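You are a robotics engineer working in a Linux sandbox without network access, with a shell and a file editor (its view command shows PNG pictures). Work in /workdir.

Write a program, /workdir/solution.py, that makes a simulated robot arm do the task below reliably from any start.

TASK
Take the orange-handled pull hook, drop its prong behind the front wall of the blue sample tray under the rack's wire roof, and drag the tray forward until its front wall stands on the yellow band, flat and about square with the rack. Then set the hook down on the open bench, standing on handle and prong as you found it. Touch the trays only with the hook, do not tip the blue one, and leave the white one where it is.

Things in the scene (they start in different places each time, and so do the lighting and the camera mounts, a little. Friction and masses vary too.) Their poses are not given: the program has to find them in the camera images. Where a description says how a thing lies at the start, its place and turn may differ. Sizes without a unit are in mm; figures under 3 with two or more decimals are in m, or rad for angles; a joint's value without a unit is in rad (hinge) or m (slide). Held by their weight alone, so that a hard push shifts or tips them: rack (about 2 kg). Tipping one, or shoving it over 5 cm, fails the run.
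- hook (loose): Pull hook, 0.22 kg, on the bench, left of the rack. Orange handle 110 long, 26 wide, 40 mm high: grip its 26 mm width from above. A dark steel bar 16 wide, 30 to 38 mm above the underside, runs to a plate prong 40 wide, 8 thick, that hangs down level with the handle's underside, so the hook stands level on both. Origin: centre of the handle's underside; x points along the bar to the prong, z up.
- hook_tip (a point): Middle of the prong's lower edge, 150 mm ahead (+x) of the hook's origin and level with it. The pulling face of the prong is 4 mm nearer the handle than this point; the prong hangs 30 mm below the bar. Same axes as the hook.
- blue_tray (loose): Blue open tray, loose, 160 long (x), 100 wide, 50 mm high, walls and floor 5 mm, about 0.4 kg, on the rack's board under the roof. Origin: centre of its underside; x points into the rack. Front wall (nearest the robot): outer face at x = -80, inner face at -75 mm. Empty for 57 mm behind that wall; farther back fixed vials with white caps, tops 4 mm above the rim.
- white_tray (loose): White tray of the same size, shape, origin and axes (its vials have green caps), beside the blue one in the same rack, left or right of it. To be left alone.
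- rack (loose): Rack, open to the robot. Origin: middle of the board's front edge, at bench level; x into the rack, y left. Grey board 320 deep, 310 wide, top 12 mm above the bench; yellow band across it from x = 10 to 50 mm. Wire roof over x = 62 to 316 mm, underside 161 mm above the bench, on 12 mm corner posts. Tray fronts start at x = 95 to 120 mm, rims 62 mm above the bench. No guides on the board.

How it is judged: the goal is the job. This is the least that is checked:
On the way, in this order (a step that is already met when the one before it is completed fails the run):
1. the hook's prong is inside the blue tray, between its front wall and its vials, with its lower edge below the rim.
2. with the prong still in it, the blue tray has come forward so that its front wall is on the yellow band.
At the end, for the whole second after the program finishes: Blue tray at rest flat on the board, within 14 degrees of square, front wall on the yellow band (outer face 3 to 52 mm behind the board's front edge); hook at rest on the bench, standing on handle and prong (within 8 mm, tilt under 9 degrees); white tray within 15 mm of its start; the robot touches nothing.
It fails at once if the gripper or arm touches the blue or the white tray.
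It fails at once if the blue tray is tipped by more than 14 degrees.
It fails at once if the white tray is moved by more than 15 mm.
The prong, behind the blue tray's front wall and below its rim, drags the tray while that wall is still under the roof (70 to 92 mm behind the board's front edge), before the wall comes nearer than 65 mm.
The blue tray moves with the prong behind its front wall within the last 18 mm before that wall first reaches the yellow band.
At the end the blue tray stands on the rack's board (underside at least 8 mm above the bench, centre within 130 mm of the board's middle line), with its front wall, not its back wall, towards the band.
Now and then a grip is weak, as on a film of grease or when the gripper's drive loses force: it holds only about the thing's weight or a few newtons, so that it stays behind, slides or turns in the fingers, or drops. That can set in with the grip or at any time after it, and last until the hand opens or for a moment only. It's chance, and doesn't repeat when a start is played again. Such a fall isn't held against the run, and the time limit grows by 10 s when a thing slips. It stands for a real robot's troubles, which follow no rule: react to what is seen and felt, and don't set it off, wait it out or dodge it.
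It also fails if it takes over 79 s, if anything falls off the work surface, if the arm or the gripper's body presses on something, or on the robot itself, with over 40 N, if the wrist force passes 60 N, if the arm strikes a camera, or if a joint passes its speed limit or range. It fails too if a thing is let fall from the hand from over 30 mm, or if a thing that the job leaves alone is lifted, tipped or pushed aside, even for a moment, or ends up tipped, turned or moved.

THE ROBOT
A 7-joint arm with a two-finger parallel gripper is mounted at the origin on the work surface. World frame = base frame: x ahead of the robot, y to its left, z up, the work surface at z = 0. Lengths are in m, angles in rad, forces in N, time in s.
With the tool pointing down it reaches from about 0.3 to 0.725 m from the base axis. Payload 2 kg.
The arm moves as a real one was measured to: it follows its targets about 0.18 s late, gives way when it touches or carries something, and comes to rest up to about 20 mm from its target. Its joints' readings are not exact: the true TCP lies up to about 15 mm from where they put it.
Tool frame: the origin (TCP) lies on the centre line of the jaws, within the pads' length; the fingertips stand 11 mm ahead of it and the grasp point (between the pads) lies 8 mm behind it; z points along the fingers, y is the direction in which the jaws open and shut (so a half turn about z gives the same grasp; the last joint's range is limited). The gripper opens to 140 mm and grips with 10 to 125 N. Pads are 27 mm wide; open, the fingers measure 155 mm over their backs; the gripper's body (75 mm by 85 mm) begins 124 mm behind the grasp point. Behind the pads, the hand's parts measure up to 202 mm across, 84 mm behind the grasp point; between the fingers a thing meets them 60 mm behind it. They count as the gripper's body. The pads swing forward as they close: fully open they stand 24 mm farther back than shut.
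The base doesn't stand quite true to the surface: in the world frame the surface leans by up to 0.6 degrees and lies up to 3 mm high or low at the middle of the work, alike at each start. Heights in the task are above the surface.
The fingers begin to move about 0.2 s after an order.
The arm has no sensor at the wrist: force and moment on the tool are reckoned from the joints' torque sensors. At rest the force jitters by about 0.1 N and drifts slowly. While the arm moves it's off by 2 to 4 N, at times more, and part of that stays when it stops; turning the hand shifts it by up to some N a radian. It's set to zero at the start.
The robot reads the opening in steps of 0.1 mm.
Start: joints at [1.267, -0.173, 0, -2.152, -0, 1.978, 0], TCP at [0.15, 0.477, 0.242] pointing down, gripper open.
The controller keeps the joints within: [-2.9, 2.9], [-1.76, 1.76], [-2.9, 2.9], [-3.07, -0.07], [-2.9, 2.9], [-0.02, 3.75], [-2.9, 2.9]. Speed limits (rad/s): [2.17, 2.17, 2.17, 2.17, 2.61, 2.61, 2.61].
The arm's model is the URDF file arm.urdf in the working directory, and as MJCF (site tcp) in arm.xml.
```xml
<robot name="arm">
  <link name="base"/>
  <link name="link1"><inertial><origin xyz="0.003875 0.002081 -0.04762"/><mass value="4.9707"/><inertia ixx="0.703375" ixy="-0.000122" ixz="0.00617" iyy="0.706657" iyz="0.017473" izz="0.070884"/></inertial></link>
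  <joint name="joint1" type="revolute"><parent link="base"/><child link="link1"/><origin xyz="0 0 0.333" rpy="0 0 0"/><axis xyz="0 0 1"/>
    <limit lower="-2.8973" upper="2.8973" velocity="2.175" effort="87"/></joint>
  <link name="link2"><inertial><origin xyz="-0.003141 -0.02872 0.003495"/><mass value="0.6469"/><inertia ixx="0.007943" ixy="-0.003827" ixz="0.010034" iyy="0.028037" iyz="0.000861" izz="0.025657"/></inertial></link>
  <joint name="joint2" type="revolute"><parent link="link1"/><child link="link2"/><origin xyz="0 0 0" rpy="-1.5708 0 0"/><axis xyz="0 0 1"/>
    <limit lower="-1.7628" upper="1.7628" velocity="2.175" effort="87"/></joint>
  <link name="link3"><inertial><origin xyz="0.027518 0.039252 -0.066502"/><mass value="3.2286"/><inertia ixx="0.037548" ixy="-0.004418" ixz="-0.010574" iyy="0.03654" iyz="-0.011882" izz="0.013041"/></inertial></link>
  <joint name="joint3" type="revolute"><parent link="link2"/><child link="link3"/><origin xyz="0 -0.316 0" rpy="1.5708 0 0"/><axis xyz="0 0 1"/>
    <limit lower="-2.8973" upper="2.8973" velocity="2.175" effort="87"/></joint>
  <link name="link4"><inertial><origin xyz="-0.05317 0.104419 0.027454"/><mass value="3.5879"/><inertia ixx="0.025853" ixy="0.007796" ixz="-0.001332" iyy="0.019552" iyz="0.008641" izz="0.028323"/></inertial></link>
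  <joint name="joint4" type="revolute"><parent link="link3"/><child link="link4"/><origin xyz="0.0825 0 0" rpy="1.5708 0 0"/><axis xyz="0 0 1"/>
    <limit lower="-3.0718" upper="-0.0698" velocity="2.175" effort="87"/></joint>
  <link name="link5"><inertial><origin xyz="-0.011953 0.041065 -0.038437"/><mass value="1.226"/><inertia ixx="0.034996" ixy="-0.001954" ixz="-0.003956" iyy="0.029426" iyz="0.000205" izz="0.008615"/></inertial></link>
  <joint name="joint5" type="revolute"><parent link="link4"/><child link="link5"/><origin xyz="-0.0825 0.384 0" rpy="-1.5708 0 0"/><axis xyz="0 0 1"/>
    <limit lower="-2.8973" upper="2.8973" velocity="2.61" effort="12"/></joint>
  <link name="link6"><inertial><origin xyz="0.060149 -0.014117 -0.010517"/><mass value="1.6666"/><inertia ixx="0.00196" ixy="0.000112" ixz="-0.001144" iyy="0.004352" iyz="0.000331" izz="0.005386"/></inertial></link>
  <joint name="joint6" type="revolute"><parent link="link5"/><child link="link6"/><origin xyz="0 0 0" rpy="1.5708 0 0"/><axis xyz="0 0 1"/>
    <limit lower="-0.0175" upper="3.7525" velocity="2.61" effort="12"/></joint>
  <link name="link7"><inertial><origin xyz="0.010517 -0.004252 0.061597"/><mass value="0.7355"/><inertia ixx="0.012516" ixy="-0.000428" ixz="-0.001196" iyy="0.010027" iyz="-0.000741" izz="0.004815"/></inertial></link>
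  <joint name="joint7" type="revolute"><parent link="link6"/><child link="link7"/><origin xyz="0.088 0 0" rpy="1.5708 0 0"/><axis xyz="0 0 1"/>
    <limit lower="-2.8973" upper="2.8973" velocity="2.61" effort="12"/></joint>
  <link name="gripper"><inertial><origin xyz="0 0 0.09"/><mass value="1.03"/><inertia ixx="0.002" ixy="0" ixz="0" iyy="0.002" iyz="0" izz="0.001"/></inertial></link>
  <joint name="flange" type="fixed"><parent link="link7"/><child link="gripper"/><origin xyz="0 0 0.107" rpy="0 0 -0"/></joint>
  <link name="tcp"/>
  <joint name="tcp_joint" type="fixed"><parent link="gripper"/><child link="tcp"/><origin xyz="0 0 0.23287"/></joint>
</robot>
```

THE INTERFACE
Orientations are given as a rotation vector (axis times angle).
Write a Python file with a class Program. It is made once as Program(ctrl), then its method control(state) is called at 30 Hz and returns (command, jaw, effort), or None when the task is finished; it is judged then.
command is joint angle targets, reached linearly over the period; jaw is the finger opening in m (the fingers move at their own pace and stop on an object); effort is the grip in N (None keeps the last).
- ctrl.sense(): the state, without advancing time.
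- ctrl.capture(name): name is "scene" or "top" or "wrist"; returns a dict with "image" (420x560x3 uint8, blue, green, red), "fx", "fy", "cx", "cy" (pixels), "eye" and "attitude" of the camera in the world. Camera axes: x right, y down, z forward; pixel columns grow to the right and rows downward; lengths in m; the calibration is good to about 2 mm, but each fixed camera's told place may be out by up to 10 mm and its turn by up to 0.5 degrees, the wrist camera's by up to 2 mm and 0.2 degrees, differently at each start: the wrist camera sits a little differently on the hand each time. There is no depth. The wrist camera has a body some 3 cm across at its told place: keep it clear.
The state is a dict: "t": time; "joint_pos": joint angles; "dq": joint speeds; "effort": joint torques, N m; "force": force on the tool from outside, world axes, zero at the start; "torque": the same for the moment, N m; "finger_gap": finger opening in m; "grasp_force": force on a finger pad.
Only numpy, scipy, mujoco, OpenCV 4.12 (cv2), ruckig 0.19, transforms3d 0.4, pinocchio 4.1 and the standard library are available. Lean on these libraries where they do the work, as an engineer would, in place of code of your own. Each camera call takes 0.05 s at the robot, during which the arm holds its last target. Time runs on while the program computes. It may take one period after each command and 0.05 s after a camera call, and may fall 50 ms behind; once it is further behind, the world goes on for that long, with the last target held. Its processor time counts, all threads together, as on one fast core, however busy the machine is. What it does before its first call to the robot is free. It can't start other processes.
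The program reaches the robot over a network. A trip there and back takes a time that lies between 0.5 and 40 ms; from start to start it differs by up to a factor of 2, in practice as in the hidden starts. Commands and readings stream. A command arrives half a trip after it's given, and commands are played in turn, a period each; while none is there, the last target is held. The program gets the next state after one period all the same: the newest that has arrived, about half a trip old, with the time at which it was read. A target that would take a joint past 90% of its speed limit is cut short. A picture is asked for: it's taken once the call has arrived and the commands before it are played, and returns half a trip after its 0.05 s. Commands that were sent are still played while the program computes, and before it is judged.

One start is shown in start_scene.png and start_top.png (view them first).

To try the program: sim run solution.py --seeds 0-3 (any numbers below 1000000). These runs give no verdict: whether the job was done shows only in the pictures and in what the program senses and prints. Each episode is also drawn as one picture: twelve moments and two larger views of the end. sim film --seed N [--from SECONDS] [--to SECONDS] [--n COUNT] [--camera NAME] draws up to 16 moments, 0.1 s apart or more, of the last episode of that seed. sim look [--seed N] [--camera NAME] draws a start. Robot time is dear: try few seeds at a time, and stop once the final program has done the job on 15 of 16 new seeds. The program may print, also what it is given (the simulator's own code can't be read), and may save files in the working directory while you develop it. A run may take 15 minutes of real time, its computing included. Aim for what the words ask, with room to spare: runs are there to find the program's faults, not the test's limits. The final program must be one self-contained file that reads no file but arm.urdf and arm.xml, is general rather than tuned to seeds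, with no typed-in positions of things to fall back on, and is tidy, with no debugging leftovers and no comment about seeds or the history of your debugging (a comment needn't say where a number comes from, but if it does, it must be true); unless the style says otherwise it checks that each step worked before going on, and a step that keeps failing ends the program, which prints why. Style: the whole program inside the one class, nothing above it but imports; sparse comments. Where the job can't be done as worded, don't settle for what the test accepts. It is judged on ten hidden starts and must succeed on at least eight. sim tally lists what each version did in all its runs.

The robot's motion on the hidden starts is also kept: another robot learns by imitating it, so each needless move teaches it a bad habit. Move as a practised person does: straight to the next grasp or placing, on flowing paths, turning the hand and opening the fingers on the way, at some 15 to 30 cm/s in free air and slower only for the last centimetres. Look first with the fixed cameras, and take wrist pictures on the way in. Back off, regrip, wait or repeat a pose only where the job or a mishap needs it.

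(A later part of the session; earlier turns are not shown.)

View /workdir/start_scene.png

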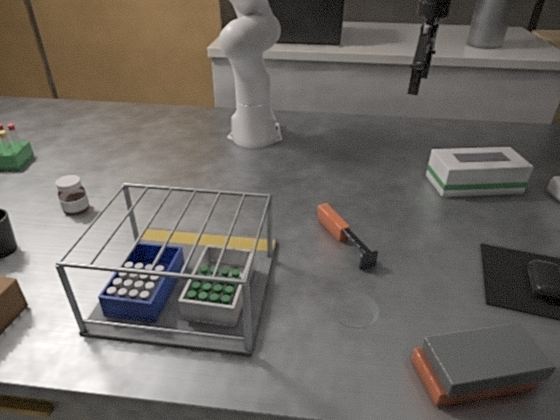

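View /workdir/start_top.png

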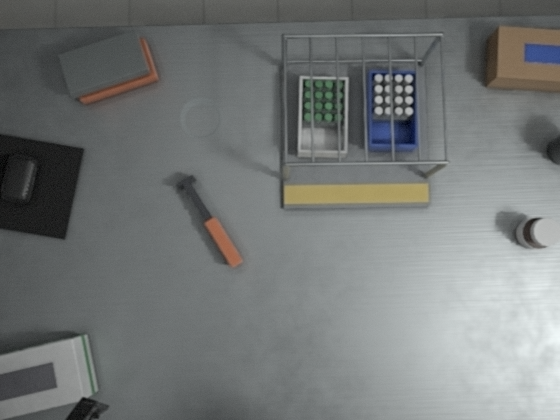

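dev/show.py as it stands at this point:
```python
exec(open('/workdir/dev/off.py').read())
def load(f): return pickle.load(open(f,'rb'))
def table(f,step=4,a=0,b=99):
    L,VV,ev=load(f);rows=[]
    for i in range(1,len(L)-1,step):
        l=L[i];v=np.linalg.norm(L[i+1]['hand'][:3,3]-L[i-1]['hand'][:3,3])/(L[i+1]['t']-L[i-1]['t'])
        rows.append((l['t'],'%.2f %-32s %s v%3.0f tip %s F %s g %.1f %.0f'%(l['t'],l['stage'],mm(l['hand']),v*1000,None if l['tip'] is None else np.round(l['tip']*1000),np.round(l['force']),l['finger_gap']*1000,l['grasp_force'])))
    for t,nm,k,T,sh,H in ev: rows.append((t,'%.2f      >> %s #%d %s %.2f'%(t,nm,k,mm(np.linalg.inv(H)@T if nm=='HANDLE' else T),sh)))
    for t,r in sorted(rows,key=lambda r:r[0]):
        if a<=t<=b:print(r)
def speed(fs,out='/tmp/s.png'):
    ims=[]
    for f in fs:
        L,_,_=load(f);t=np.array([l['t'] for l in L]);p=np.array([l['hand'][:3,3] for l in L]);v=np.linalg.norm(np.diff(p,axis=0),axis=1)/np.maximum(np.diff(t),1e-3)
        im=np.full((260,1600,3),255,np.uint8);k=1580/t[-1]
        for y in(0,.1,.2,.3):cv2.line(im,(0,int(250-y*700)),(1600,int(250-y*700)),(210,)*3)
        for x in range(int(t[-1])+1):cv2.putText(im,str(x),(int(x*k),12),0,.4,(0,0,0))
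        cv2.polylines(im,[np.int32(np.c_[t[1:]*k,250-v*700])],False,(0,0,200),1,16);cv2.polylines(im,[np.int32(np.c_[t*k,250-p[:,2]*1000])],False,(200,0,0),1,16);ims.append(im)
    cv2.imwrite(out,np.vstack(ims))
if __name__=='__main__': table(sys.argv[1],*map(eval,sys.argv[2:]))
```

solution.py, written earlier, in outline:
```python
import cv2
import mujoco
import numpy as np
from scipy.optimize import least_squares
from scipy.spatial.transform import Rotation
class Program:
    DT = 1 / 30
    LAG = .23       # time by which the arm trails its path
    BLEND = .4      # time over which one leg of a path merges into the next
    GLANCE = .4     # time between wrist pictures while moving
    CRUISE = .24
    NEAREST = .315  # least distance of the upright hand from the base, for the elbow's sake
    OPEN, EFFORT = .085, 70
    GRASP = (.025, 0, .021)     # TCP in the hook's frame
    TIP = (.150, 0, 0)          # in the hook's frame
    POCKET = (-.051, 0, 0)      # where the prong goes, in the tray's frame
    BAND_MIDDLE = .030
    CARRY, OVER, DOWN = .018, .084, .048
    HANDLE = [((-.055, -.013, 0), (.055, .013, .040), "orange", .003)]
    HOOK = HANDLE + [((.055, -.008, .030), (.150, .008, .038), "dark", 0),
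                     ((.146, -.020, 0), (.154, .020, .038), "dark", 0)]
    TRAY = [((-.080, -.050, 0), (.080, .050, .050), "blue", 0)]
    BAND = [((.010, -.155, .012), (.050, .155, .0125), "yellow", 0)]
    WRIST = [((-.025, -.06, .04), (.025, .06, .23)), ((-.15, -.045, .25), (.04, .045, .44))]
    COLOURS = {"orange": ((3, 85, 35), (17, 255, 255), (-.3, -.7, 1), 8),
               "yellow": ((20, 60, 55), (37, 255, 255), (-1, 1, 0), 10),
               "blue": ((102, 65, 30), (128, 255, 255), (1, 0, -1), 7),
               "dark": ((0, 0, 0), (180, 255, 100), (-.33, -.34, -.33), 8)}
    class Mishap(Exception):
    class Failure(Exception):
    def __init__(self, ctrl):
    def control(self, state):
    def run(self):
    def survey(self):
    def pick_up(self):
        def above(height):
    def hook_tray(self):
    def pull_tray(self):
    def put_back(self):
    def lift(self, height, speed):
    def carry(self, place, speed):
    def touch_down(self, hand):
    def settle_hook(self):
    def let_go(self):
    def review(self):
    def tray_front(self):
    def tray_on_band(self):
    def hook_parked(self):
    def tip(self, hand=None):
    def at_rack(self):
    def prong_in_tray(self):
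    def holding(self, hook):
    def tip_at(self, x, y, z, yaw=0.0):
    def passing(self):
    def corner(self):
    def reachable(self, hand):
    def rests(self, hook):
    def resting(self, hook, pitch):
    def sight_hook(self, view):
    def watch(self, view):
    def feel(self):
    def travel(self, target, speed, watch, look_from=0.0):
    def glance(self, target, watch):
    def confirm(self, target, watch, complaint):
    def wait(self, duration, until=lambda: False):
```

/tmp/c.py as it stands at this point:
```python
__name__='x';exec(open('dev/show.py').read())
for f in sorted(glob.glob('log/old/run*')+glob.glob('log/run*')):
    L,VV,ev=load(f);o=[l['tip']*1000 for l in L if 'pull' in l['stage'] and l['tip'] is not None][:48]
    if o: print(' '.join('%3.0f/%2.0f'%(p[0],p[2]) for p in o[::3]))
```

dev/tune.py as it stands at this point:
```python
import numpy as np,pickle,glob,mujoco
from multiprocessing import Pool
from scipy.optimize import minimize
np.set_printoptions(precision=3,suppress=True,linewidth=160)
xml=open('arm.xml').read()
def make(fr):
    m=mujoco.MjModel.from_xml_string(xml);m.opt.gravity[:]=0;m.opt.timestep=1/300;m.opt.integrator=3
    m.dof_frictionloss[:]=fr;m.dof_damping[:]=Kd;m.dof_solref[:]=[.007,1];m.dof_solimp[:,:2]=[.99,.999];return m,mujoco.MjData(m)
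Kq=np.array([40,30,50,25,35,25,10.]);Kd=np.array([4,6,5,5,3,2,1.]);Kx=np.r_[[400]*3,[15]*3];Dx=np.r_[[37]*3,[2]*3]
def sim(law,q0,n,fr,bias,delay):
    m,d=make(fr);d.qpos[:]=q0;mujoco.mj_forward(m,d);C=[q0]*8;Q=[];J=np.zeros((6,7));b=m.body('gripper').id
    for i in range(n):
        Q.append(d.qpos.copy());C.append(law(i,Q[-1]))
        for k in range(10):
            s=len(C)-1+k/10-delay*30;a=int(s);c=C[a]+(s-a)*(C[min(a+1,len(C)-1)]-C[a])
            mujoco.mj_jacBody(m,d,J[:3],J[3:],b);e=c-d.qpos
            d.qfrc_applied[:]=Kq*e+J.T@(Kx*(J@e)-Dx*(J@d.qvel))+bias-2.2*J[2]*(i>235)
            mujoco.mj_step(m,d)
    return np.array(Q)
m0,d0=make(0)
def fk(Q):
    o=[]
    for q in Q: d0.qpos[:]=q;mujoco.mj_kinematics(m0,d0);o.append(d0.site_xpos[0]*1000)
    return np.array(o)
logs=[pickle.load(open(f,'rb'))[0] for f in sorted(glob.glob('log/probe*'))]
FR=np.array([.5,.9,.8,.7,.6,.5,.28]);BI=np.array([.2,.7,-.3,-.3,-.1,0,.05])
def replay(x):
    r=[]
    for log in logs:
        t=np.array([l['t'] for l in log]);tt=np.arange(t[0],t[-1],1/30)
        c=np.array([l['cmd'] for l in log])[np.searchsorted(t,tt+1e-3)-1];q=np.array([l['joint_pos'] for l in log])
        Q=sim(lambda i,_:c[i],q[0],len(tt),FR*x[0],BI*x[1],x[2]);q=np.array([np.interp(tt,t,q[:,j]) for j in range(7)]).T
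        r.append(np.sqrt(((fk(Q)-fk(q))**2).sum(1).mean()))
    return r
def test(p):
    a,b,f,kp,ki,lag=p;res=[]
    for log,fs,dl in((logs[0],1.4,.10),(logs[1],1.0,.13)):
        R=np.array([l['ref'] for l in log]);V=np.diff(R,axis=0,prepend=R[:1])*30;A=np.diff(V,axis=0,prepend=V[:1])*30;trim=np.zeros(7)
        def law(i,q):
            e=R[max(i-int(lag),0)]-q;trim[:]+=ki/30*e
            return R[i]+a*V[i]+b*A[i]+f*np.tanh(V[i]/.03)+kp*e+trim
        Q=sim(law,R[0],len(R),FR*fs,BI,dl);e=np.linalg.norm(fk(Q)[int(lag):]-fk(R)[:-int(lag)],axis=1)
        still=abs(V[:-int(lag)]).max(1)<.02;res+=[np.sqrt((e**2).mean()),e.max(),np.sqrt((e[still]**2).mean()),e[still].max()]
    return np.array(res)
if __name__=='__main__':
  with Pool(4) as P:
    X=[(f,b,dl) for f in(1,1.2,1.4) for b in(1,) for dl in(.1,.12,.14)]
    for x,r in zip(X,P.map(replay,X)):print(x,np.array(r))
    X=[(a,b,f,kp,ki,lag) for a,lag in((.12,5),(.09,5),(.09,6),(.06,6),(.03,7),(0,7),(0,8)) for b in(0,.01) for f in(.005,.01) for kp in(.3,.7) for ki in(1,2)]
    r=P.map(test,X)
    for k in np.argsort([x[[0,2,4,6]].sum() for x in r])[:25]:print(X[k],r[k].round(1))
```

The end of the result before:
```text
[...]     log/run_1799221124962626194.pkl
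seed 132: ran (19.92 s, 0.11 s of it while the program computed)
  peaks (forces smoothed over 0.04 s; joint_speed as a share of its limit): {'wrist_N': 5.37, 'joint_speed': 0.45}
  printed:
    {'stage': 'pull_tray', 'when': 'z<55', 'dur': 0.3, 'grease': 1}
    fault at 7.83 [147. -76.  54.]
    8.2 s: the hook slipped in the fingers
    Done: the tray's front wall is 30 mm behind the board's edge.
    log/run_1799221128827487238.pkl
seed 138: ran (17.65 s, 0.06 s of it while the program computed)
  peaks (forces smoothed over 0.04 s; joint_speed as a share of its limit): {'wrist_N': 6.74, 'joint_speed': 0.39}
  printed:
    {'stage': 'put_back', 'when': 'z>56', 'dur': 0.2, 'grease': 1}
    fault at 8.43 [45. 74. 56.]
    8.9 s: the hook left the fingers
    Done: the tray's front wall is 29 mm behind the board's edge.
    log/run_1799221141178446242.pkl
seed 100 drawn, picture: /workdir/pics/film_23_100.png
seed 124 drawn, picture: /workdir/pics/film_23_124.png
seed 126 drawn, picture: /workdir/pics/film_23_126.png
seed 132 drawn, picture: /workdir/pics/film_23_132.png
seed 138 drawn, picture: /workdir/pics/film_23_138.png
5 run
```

```bash
cd /workdir; python dev/show.py log/run_1799221122593290529.pkl 5 5.6 15; echo; python dev/show.py log/run_1799221141178446242.pkl 5 8.3 15; sim film --seed 124 --from 5.6 --to 13.5 --n 16; python -c "
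__name__='x';exec(open('dev/show.py').read());speed(sorted(glob.glob('log/run*')))"
```

View /tmp/s.png

```text
5.66 hook_tray/carry/travel           [371.   44.8  52.6   3.2  -0.3   0.2] v162 tip [-23. -32.  23.] F [-2. -1. -2.] g 23.5 71
5.83      >> BAND #9 [515.7  85.7   5.9   3.2   0.    0. ] 0.00
5.90 hook_tray/carry/travel           [397.3  19.5  71.7   2.7  -1.5  -0. ] v202 tip [  2. -60.  45.] F [-1.  2. -0.] g 23.5 71
6.07 hook_tray/carry/travel           [423.3  17.5  92.2   2.9  -1.5  -0.4] v217 tip [ 28. -63.  65.] F [-3. -1. -0.] g 24.4 47
6.23 hook_tray/carry/travel           [454.8  22.5 109.5   3.2  -1.4  -0.2] v204 tip [ 59. -59.  82.] F [-2.  1. -1.] g 26.0 0
6.47 settle_hook/touch_down/wait      [491.6  13.5 117.5   2.9  -1.2  -0.4] v118 tip None F [-0. -1.  1.] g 26.0 0
6.64 settle_hook/touch_down/wait      [500.9  12.8 113.4   2.9  -0.9  -0.4] v 44 tip None F [-0. -1.  1.] g 26.0 0
6.81 settle_hook/touch_down/wait      [499.2  19.1 109.1   3.4  -0.4  -0.3] v 32 tip None F [-1. -1. -2.] g 26.0 0
6.97 settle_hook/touch_down/wait      [496.   18.6 106.1   3.3  -0.   -0.2] v 41 tip None F [-1.  1.  1.] g 26.0 0
7.14 settle_hook/touch_down/wait      [496.   14.4  98.7   2.9  -0.6  -0.2] v 67 tip None F [-2.  0. -0.] g 26.0 0
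7.31 settle_hook/touch_down/wait      [496.   15.4  86.    3.   -1.2  -0.2] v 79 tip None F [-1. -0. -1.] g 26.0 0
7.47 settle_hook/touch_down/wait      [495.6  17.9  75.3   3.2  -1.4  -0.2] v 50 tip None F [-2. -1.  1.] g 26.0 0
7.64 settle_hook/touch_down/wait      [497.1  17.4  68.3   3.1  -2.   -0.1] v 43 tip None F [-1. -1.  1.] g 26.0 0
7.81 let_go/wait                      [499.6  17.   64.9   3.   -2.8  -0. ] v 21 tip None F [-2.  2. 10.] g 26.0 6
7.97 let_go/wait                      [502.6  17.2  65.1   3.   -3.4  -0. ] v  9 tip None F [-3. -1.  7.] g 26.9 3
8.14 let_go/wait                      [501.6  16.2  61.8   2.9  -3.3  -0. ] v 34 tip None F [-3. -2.  2.] g 67.1 0
8.31 let_go/wait                      [500.4  17.1  59.6   3.   -3.1  -0. ] v 22 tip None F [-1.  2.  1.] g 85.0 0
8.47 let_go/wait                      [502.6  17.9  70.    3.1  -2.9  -0. ] v126 tip None F [-2. -1. -2.] g 85.0 0
8.64 let_go/wait                      [504.1  17.7  99.1   3.1  -2.7  -0. ] v189 tip None F [2. 1. 1.] g 85.0 0
8.85      >> TRAY #11 [722.4  31.1  12.    3.7   0.    0. ] 0.66
8.93      >> HOOK2 #12 [447.5  28.    8.    9.4   0.    0. ] 0.86
8.93      >> HOOK2 #12 [452.4  28.9   8.7   8.6 -10.    0.1] 0.85
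8.93      >> HOOK2 #12 [443.   53.4  87.2   9.1 -26.2  90. ] 0.38
8.93      >> HOOK2 #12 [452.   -0.1  38.6   9.1   4.1 -90. ] 0.46
8.93      >> HOOK2 #12 [449.1  28.3   9.3   9.1  -3.4   0. ] 0.84
9.01 pick_up/travel                   [496.8  17.4 118.6   3.1  -2.7  -0. ] v 29 tip None F [-2.  0.  1.] g 85.0 0
9.15      >> HOOK #13 [449.6  28.7   9.7   9.   -3.7   0.1] 0.89
9.25 pick_up/travel                   [493.9  18.6 115.1   3.5  -2.2  -0. ] v 20 tip None F [-2. -2.  1.] g 85.0 0
9.42 pick_up/travel                   [490.   24.2 114.9   5.6  -2.2  -0.1] v 72 tip None F [ 0. -3.  2.] g 85.0 0
9.58 pick_up/travel/glance            [475.5  29.1 110.6   8.   -2.5   0. ] v125 tip None F [-2.  1.  0.] g 85.0 0
9.69      >> HOOK #14 [450.   29.8   8.9   9.1  -3.6   0. ] 0.84
9.69      >> HOOK #14 [450.   29.8   9.2   9.   -3.6   0.1] 0.84
9.82 pick_up/travel                   [458.3  29.   87.4   8.9  -3.2  -0.1] v 88 tip None F [-2. -0.  1.] g 85.0 0
9.99 pick_up/wait                     [462.7  30.   74.1   9.   -3.7  -0.1] v102 tip None F [-2. -0.  2.] g 85.0 0
10.16 pick_up/wait                     [467.8  32.1  56.7   9.1  -3.7  -0.1] v111 tip None F [-1. -1.  1.] g 85.0 0
10.32 pick_up/wait                     [469.4  32.9  40.4   9.2  -3.3   0. ] v 79 tip None F [-2.  1.  0.] g 85.0 0
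10.49 pick_up/wait                     [470.7  32.   31.8   9.   -3.3   0. ] v 26 tip None F [-1. -0. -1.] g 85.0 0
10.66 pick_up/wait                     [472.4  32.3  31.7   9.   -3.5   0. ] v 18 tip None F [-2. -1. -2.] g 68.9 0
10.82 pick_up/wait                     [473.6  33.5  32.4   9.1  -3.6   0. ] v 14 tip None F [-2.  1. -0.] g 27.3 0
10.94      >> HANDLE #15 [-25.1   0.  -23.2   0.    0.1   0. ] 1.00
11.07 hook_tray/lift/travel            [474.3  33.7  32.8   9.1  -3.7   0.1] v  0 tip [ 81. -37.  11.] F [-2.  1.  3.] g 23.5 70
11.24 hook_tray/lift/travel            [474.7  33.6  33.1   9.1  -3.7   0. ] v  9 tip [ 82. -37.  12.] F [-3. -0. -1.] g 23.5 70
11.41 hook_tray/lift/travel            [477.9  33.6  36.2   9.   -3.8   0. ] v 65 tip [ 83. -40.  17.] F [-1. -0. -3.] g 23.5 70
11.49      >> BAND #16 [516.4  86.    3.6   5.2  -0.1  -0.1] 1.00
11.66 hook_tray/carry/travel           [479.1  35.   62.3   9.2  -2.5   0.2] v150 tip [ 84. -39.  40.] F [-1.  0. -3.] g 23.5 70
11.82 hook_tray/carry/travel           [478.4  35.5  89.7   9.2  -1.9   0.3] v159 tip [ 83. -38.  66.] F [-2. -0. -2.] g 23.5 70
12.04      >> BAND #17 [516.6  84.2   2.4   5.   -0.1  -0.2] 0.98
12.07 hook_tray/carry/travel           [480.1  31.5 111.4   8.5  -0.9   0.5] v 56 tip [ 84. -42.  87.] F [-2.  0. -2.] g 23.5 70
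12.24 hook_tray/carry/travel           [493.6  28.4 113.8   7.5  -0.8   0.5] v143 tip [ 98. -47.  90.] F [-4. -2.  2.] g 23.5 70
12.32      >> BAND #18 [516.4  83.3   2.1   4.9  -0.2  -0.2] 1.00
12.49 hook_tray/carry/travel           [530.6  26.3 111.7   5.8  -0.7   0.5] v126 tip [135. -56.  87.] F [-1.  1. -2.] g 23.5 70
12.66 hook_tray/carry/travel           [543.   22.9 104.5   5.4  -0.4   0.5] v 60 tip [147. -62.  79.] F [-1. -0. -0.] g 23.5 70
12.82 pull_tray/carry/travel           [539.4  21.2  95.9   5.2   0.5   0.4] v 46 tip [143. -63.  69.] F [-1. -1. -2.] g 23.5 70
12.97      >> BAND #19 [515.3  82.2   1.9   4.8  -0.2  -0.3] 1.00
13.07 pull_tray/carry/travel           [537.   20.3  85.    5.1   0.6   0.2] v 58 tip [141. -63.  57.] F [-3.  0. -1.] g 23.5 70
13.24 pull_tray/carry/travel           [536.8  19.4  76.6   5.1  -0.    0.1] v 54 tip [141. -64.  50.] F [-0. -0. -2.] g 23.5 70
13.41 pull_tray/carry/travel/glance    [526.8  16.3  68.7   5.    0.3   0. ] v105 tip [131. -67.  42.] F [-0.  1. -4.] g 23.5 70
13.53      >> BAND #20 [515.1  83.4   2.3   4.9  -0.3  -0.3] 1.00
13.66 pull_tray/carry/travel           [498.3  13.3  70.    4.9   0.2  -0. ] v121 tip [102. -69.  43.] F [-0. -2. -3.] g 23.5 70
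13.82 pull_tray/wait                   [477.4  13.1  74.2   4.9  -0.1  -0. ] v132 tip [ 82. -67.  48.] F [-1.  1. -1.] g 23.5 70
13.99 pull_tray/wait                   [456.7  12.1  73.5   5.   -0.1  -0.1] v112 tip [ 61. -66.  47.] F [-2. -1. -2.] g 23.5 70
14.16 pull_tray/wait                   [441.   11.   71.9   5.   -0.   -0.1] v 75 tip [ 45. -66.  46.] F [-0.  1. -1.] g 23.5 70
14.34      >> TRAY #21 [640.7  25.4  12.    4.1   0.    0. ] 0.58
14.41 put_back/carry/travel            [431.3  10.3  73.2   4.9  -0.1  -0.1] v  6 tip [ 35. -66.  47.] F [-1. -2. -3.] g 23.5 70
14.66 put_back/carry/travel            [431.4  10.5  73.8   4.9  -0.1  -0.2] v  3 tip [ 36. -66.  48.] F [-1.  0. -4.] g 23.5 70
14.82 put_back/carry/travel            [435.9  11.1  76.9   4.9  -0.6  -0.2] v 83 tip [ 40. -66.  52.] F [-3.  1. -4.] g 23.5 70

8.43 put_back/carry/travel            [407.2  54.5  85.8   7.5  -1.2  -0.2] v 99 tip [45. 74. 56.] F [-0. -2. -3.] g 23.4 71
8.66 put_back/carry/travel            [408.2  54.7 103.6   7.5  -0.6  -0.1] v 78 tip [46. 74. 73.] F [ 0. -4. -3.] g 25.3 22
8.82 put_back/carry/travel            [400.   54.8 112.6   7.6  -0.8  -0.1] v 75 tip [38. 76. 82.] F [ 2. -2.  1.] g 26.5 0
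8.99 let_go/wait                      [376.8  56.5 108.8   7.9  -0.6  -0.1] v212 tip None F [-1. -3.  2.] g 0.1 0
9.16 let_go/wait                      [353.8  53.4  96.2   8.    0.3  -0.1] v 50 tip None F [-2. -4. -1.] g 9.9 0
9.32 let_go/wait                      [357.8  54.   99.6   8.   -0.6  -0.1] v 85 tip None F [ 0. -4.  0.] g 51.5 0
9.49 let_go/wait                      [371.7  54.7 111.8   7.7  -1.7   0. ] v120 tip None F [-2. -2. -1.] g 84.9 0
9.66 let_go/wait                      [387.   54.7 123.3   7.3  -1.7   0.2] v 94 tip None F [ 0. -5.  2.] g 85.0 0
9.79      >> TRAY #16 [591.1  78.5  12.    6.6   0.    0. ] 0.78
9.86      >> HOOK2 #17 [380.5  43.9  12.7  10.2   0.    0. ] 0.85
9.86      >> HOOK2 #17 [384.1  44.6  13.5  10.2 -10.   -0. ] 0.83
9.86      >> HOOK2 #17 [374.7  71.1  45.5   9.9   4.   90. ] 0.34
9.86      >> HOOK2 #17 [330.8  -0.3 163.    9.9  -9.3 -90. ] 0.28
9.86      >> HOOK2 #17 [383.3  44.4  16.9  10.2 -10.   -0. ] 0.83
9.86      >> HOOK2 #17 [383.8  44.7  23.7  10.4 -17.2  -0. ] 0.67
9.99      >> HOOK2 #18 [384.2  44.7  12.4  10.2 -10.    0. ] 0.85
9.99      >> HOOK2 #18 [384.1  44.6  13.4  10.2 -10.   -0.1] 0.84
10.03 pick_up/travel                   [394.6  55.7 113.2   7.3   0.3   0.2] v 22 tip None F [ 1. -3. -2.] g 85.0 0
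10.19 pick_up/travel                   [395.7  55.6 115.1   7.5  -0.1   0.3] v 28 tip None F [ 1. -1.  1.] g 85.0 0
10.36 pick_up/travel                   [401.3  52.9 112.4   8.   -3.    0.4] v 72 tip None F [ 1. -3.  2.] g 85.0 0
10.53      >> HOOK2 #19 [383.6  45.3  13.6  10.3 -10.   -0. ] 0.84
10.53      >> HOOK2 #19 [383.6  45.3  14.   10.3 -10.   -0.1] 0.83
10.59 pick_up/travel                   [393.2  47.5  83.9   9.4  -7.6   0.2] v163 tip None F [-1. -3.  1.] g 85.0 0
10.76 pick_up/wait                     [388.7  46.9  70.6  10.2  -9.3  -0.1] v 47 tip None F [-1. -3. -0.] g 85.0 0
10.93 pick_up/wait                     [398.8  47.8  68.   10.4 -10.9  -0.2] v 64 tip None F [-2. -3.  2.] g 85.0 0
11.09 pick_up/wait                     [400.8  47.9  53.1  10.3 -10.4  -0.1] v112 tip None F [ 1. -4.  2.] g 85.0 0
11.26 pick_up/wait                     [400.1  47.4  37.4  10.2  -9.6  -0.1] v 58 tip None F [-1. -4. -2.] g 85.0 0
11.43 pick_up/wait                     [402.7  48.   35.6  10.3  -9.5  -0. ] v 36 tip None F [-1. -3. -1.] g 66.8 0
11.59 pick_up/wait                     [406.   49.7  38.   10.3  -9.9  -0. ] v 19 tip None F [ -3. -13.   6.] g 25.5 17
11.69      >> HANDLE #20 [-26.3  -3.1 -19.3  -0.   -0.    0. ] 0.96
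11.82 put_back/carry/travel            [406.2  49.3  38.4  10.3 -10.   -0. ] v  1 tip [42. 75. 34.] F [-1. -3. -0.] g 23.8 70
11.99 put_back/carry/travel            [406.4  49.3  38.6  10.4 -10.   -0.1] v  7 tip [42. 76. 34.] F [-1. -3. -2.] g 23.8 69
12.16 put_back/carry/travel            [405.7  49.9  41.2  10.5  -9.   -0.1] v 54 tip [42. 76. 34.] F [-2. -4. -3.] g 23.8 69
12.39 put_back/carry/travel            [407.   54.8  59.2   9.6  -5.4   0.3] v 95 tip [44. 79. 44.] F [-1. -2. -2.] g 23.8 69
12.56 put_back/carry/travel            [409.7  57.1  74.4   8.3  -2.9   0.6] v102 tip [46. 78. 54.] F [-1. -3. -3.] g 23.8 69
12.79 put_back/carry/travel            [413.2  57.4  96.1   7.7  -0.8   0.5] v 77 tip [49. 77. 71.] F [ 1. -2. -1.] g 23.8 69
12.96 put_back/carry/travel            [402.2  56.  102.2   7.6   0.3   0.4] v 70 tip [38. 77. 75.] F [ 1. -3. -1.] g 23.8 69
13.12 put_back/carry/travel            [385.7  57.  103.2   7.6   0.    0.4] v155 tip [22. 80. 77.] F [-1. -3.  0.] g 23.8 69
13.36 put_back/carry/travel            [347.9  62.4  77.7   7.7   0.6   0.1] v215 tip [-15.  90.  50.] F [-0. -5. -1.] g 23.8 69
13.53 put_back/travel                  [333.5  70.8  55.6   7.6   0.2  -0.3] v131 tip [-29. 100.  29.] F [-3. -4. -5.] g 23.8 69
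13.69 put_back/travel                  [335.   97.4  49.9   7.2  -0.7  -0.6] v220 tip [-23. 126.  25.] F [-0. -4. -1.] g 23.8 69
13.93 put_back/travel                  [334.5 154.3  50.5   7.   -0.8  -0.7] v217 tip [-16. 181.  26.] F [-2. -0. -2.] g 23.8 69
14.09 put_back/wait                    [349.7 181.8  51.3   5.6  -0.8  -0.1] v214 tip [  2. 204.  27.] F [-2. -2. -3.] g 23.8 69
14.26 put_back/touch_down/wait         [387.2 201.2  50.6   4.3  -1.    0.7] v273 tip None F [-2. -2. -2.] g 23.8 69
14.43 put_back/touch_down/wait         [420.9 216.3  42.5   3.7  -0.9   0.7] v167 tip None F [ 1. -3. -2.] g 23.8 69
14.59 put_back/touch_down/wait         [426.2 225.9  31.6   3.9  -0.1   0.4] v 74 tip None F [ 2. -3. -1.] g 23.8 69
14.76 put_back/touch_down/wait         [420.4 226.   26.9   4.    0.4   0.1] v 24 tip None F [-2. -2. -2.] g 23.8 69
14.93 let_go/wait                      [421.5 221.9  26.4   3.7   0.4  -0. ] v 26 tip None F [ 1. -4.  0.] g 23.8 69
picture: /workdir/pics/part_0_124.png
```

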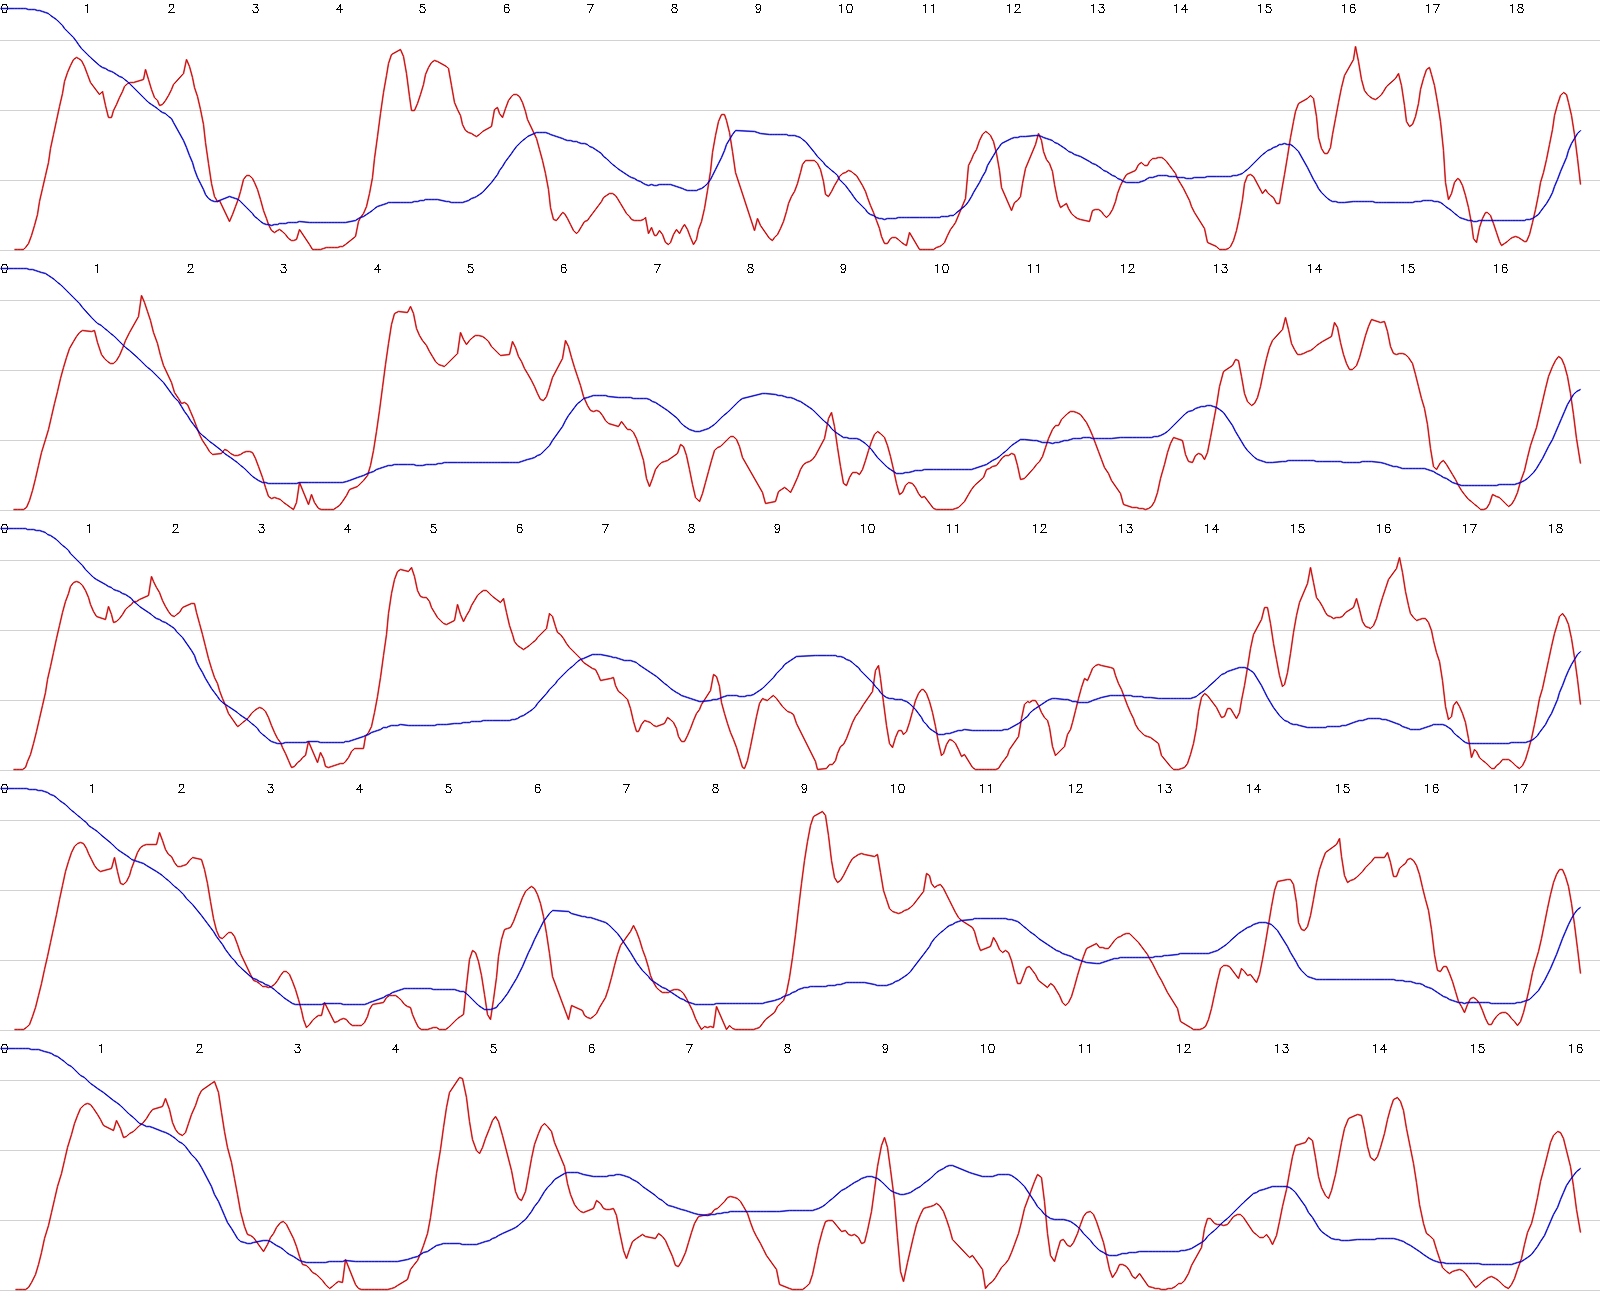

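```bash
cd /workdir; cat > dev/tune2.py <<'E'
exec(open('dev/tune.py').read().split("def replay")[0])
import sys;sys.path.insert(0,'.')
from solution import Program
P=Program(None)
def ref(W):
    P.BLEND=W;P.clock=0;q=np.array([1.267,-.172,0,-2.152,0,1.978,0]);P.pose=P.coords(P.fk(q));P.halt()
    def go(x,y,z,yaw,v):P.go(P.frame((x,y,z),yaw),v)
    def hold(t):P.legs_end+=t
    go(.39,.25,.115,.4,.24);go(.39,.25,.075,.4,.13);go(.39,.25,.025,.4,.085);hold(W+.5);go(.39,.25,.043,.4,.06);go(.36,.12,.046,.2,.24);go(.35,-.07,.046,0,.24)
    go(.44,-.09,.109,0,.19);go(.51,-.09,.109,0,.13);hold(.2);go(.51,-.09,.073,0,.08);hold(.1);go(.425,-.09,.073,0,.11);go(.413,-.09,.073,0,.06);hold(W+.1)
    go(.422,-.09,.085,0,.08);go(.422,-.09,.109,0,.11);go(.383,-.09,.107,0,.16);go(.35,-.065,.046,0,.18);go(.36,.12,.046,.2,.24);go(.39,.25,.043,.4,.24);hold(.2);go(.39,.25,.023,.4,.055)
    R=[]
    for t in np.arange(0,P.legs_end+1.2,1/30):
        p=P.goal-sum(c*(1-(P.eased(t-s)-P.eased(t-s-d))/d) for s,d,c in P.legs);q=P.ik(P.frame(p[:3],*p[3:]),q);R.append(q)
    return np.array(R)
REF={W:ref(W) for W in(.4,.5,.6)}
def test(p):
    W,f,kp,ki,kd,lag=p;res=[];R=REF[W];V=np.diff(R,axis=0,prepend=R[:1])*30
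    for fs,dl in((1.4,.11),(1.,.13)):
        trim=np.zeros(7);pe=[np.zeros(7)]
        def law(i,q):
            e=R[max(i-lag,0)]-q;trim[:]+=ki/30*e;de=(e-pe[0])*30;pe[0]=e
            return R[i]+f*np.tanh(V[i]/.03)+kp*e+trim+kd*de
        X=fk(sim(law,R[0],len(R),FR*fs,BI,dl));e=X[lag:]-fk(R)[:-lag];a=np.diff(X,2,axis=0)*900
        res.append([np.sqrt((e**2).sum(1).mean()),np.linalg.norm(e,axis=1).max(),abs(e[:,2]).max(),np.sqrt((a**2).sum(1).mean())])
    return np.mean(res,0)
with Pool(4) as Q:
    X=[(W,f,kp,ki,kd,lag) for W in REF for f in(.004,.007) for kp in(.3,.7) for ki in(.8,1.5) for kd in(0,.05,.1) for lag in(7,8)]
    r=Q.map(test,X)
print('now',r[X.index((.4,.007,.7,1.5,0,7))].round(1))
for W in REF:
    for k in [k for k in np.argsort([x[0]+x[2]/3+x[3]/60 for x in r]) if X[k][0]==W][:6]:print(X[k],r[k].round(1))
E
OMP_NUM_THREADS=1 python dev/tune2.py
```

```text
now [  4.3  11.4   7.1 436.7]
(0.4, 0.004, 0.7, 0.8, 0.05, 8) [  4.    7.9   7.  410.9]
(0.4, 0.004, 0.7, 1.5, 0.05, 8) [  3.8   8.4   7.5 410.9]
(0.4, 0.004, 0.7, 0.8, 0.05, 7) [  3.9  10.6   5.6 451.4]
(0.4, 0.007, 0.7, 0.8, 0.05, 7) [  4.   10.6   5.4 459.2]
(0.4, 0.004, 0.7, 0.8, 0, 7) [  4.3  11.4   6.5 424. ]
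(0.4, 0.004, 0.7, 1.5, 0.05, 7) [  3.9  10.9   6.1 455.4]
(0.5, 0.004, 0.7, 0.8, 0.05, 7) [  3.8   9.9   5.4 408.8]
(0.5, 0.004, 0.7, 1.5, 0.05, 7) [  3.7  10.    5.8 412.7]
(0.5, 0.007, 0.7, 0.8, 0.05, 7) [  3.8   9.8   5.3 418.6]
(0.5, 0.004, 0.7, 0.8, 0.05, 8) [  3.9   7.4   6.9 384.7]
(0.5, 0.007, 0.7, 1.5, 0.05, 7) [  3.8  10.    5.6 422.5]
(0.5, 0.004, 0.7, 1.5, 0.05, 8) [  3.8   7.9   7.5 385.4]
(0.6, 0.004, 0.7, 0.8, 0.05, 7) [  3.7   9.1   5.2 370.4]
(0.6, 0.004, 0.7, 1.5, 0.05, 7) [  3.6   9.2   5.7 374.3]
(0.6, 0.007, 0.7, 0.8, 0.05, 7) [  3.8   9.    5.2 380.8]
(0.6, 0.007, 0.7, 1.5, 0.05, 7) [  3.7   9.    5.4 385.3]
(0.6, 0.004, 0.7, 0.8, 0, 7) [  4.   10.2   6.  366.7]
(0.6, 0.004, 0.7, 0.8, 0.05, 8) [  3.9   7.    6.9 357.2]
```

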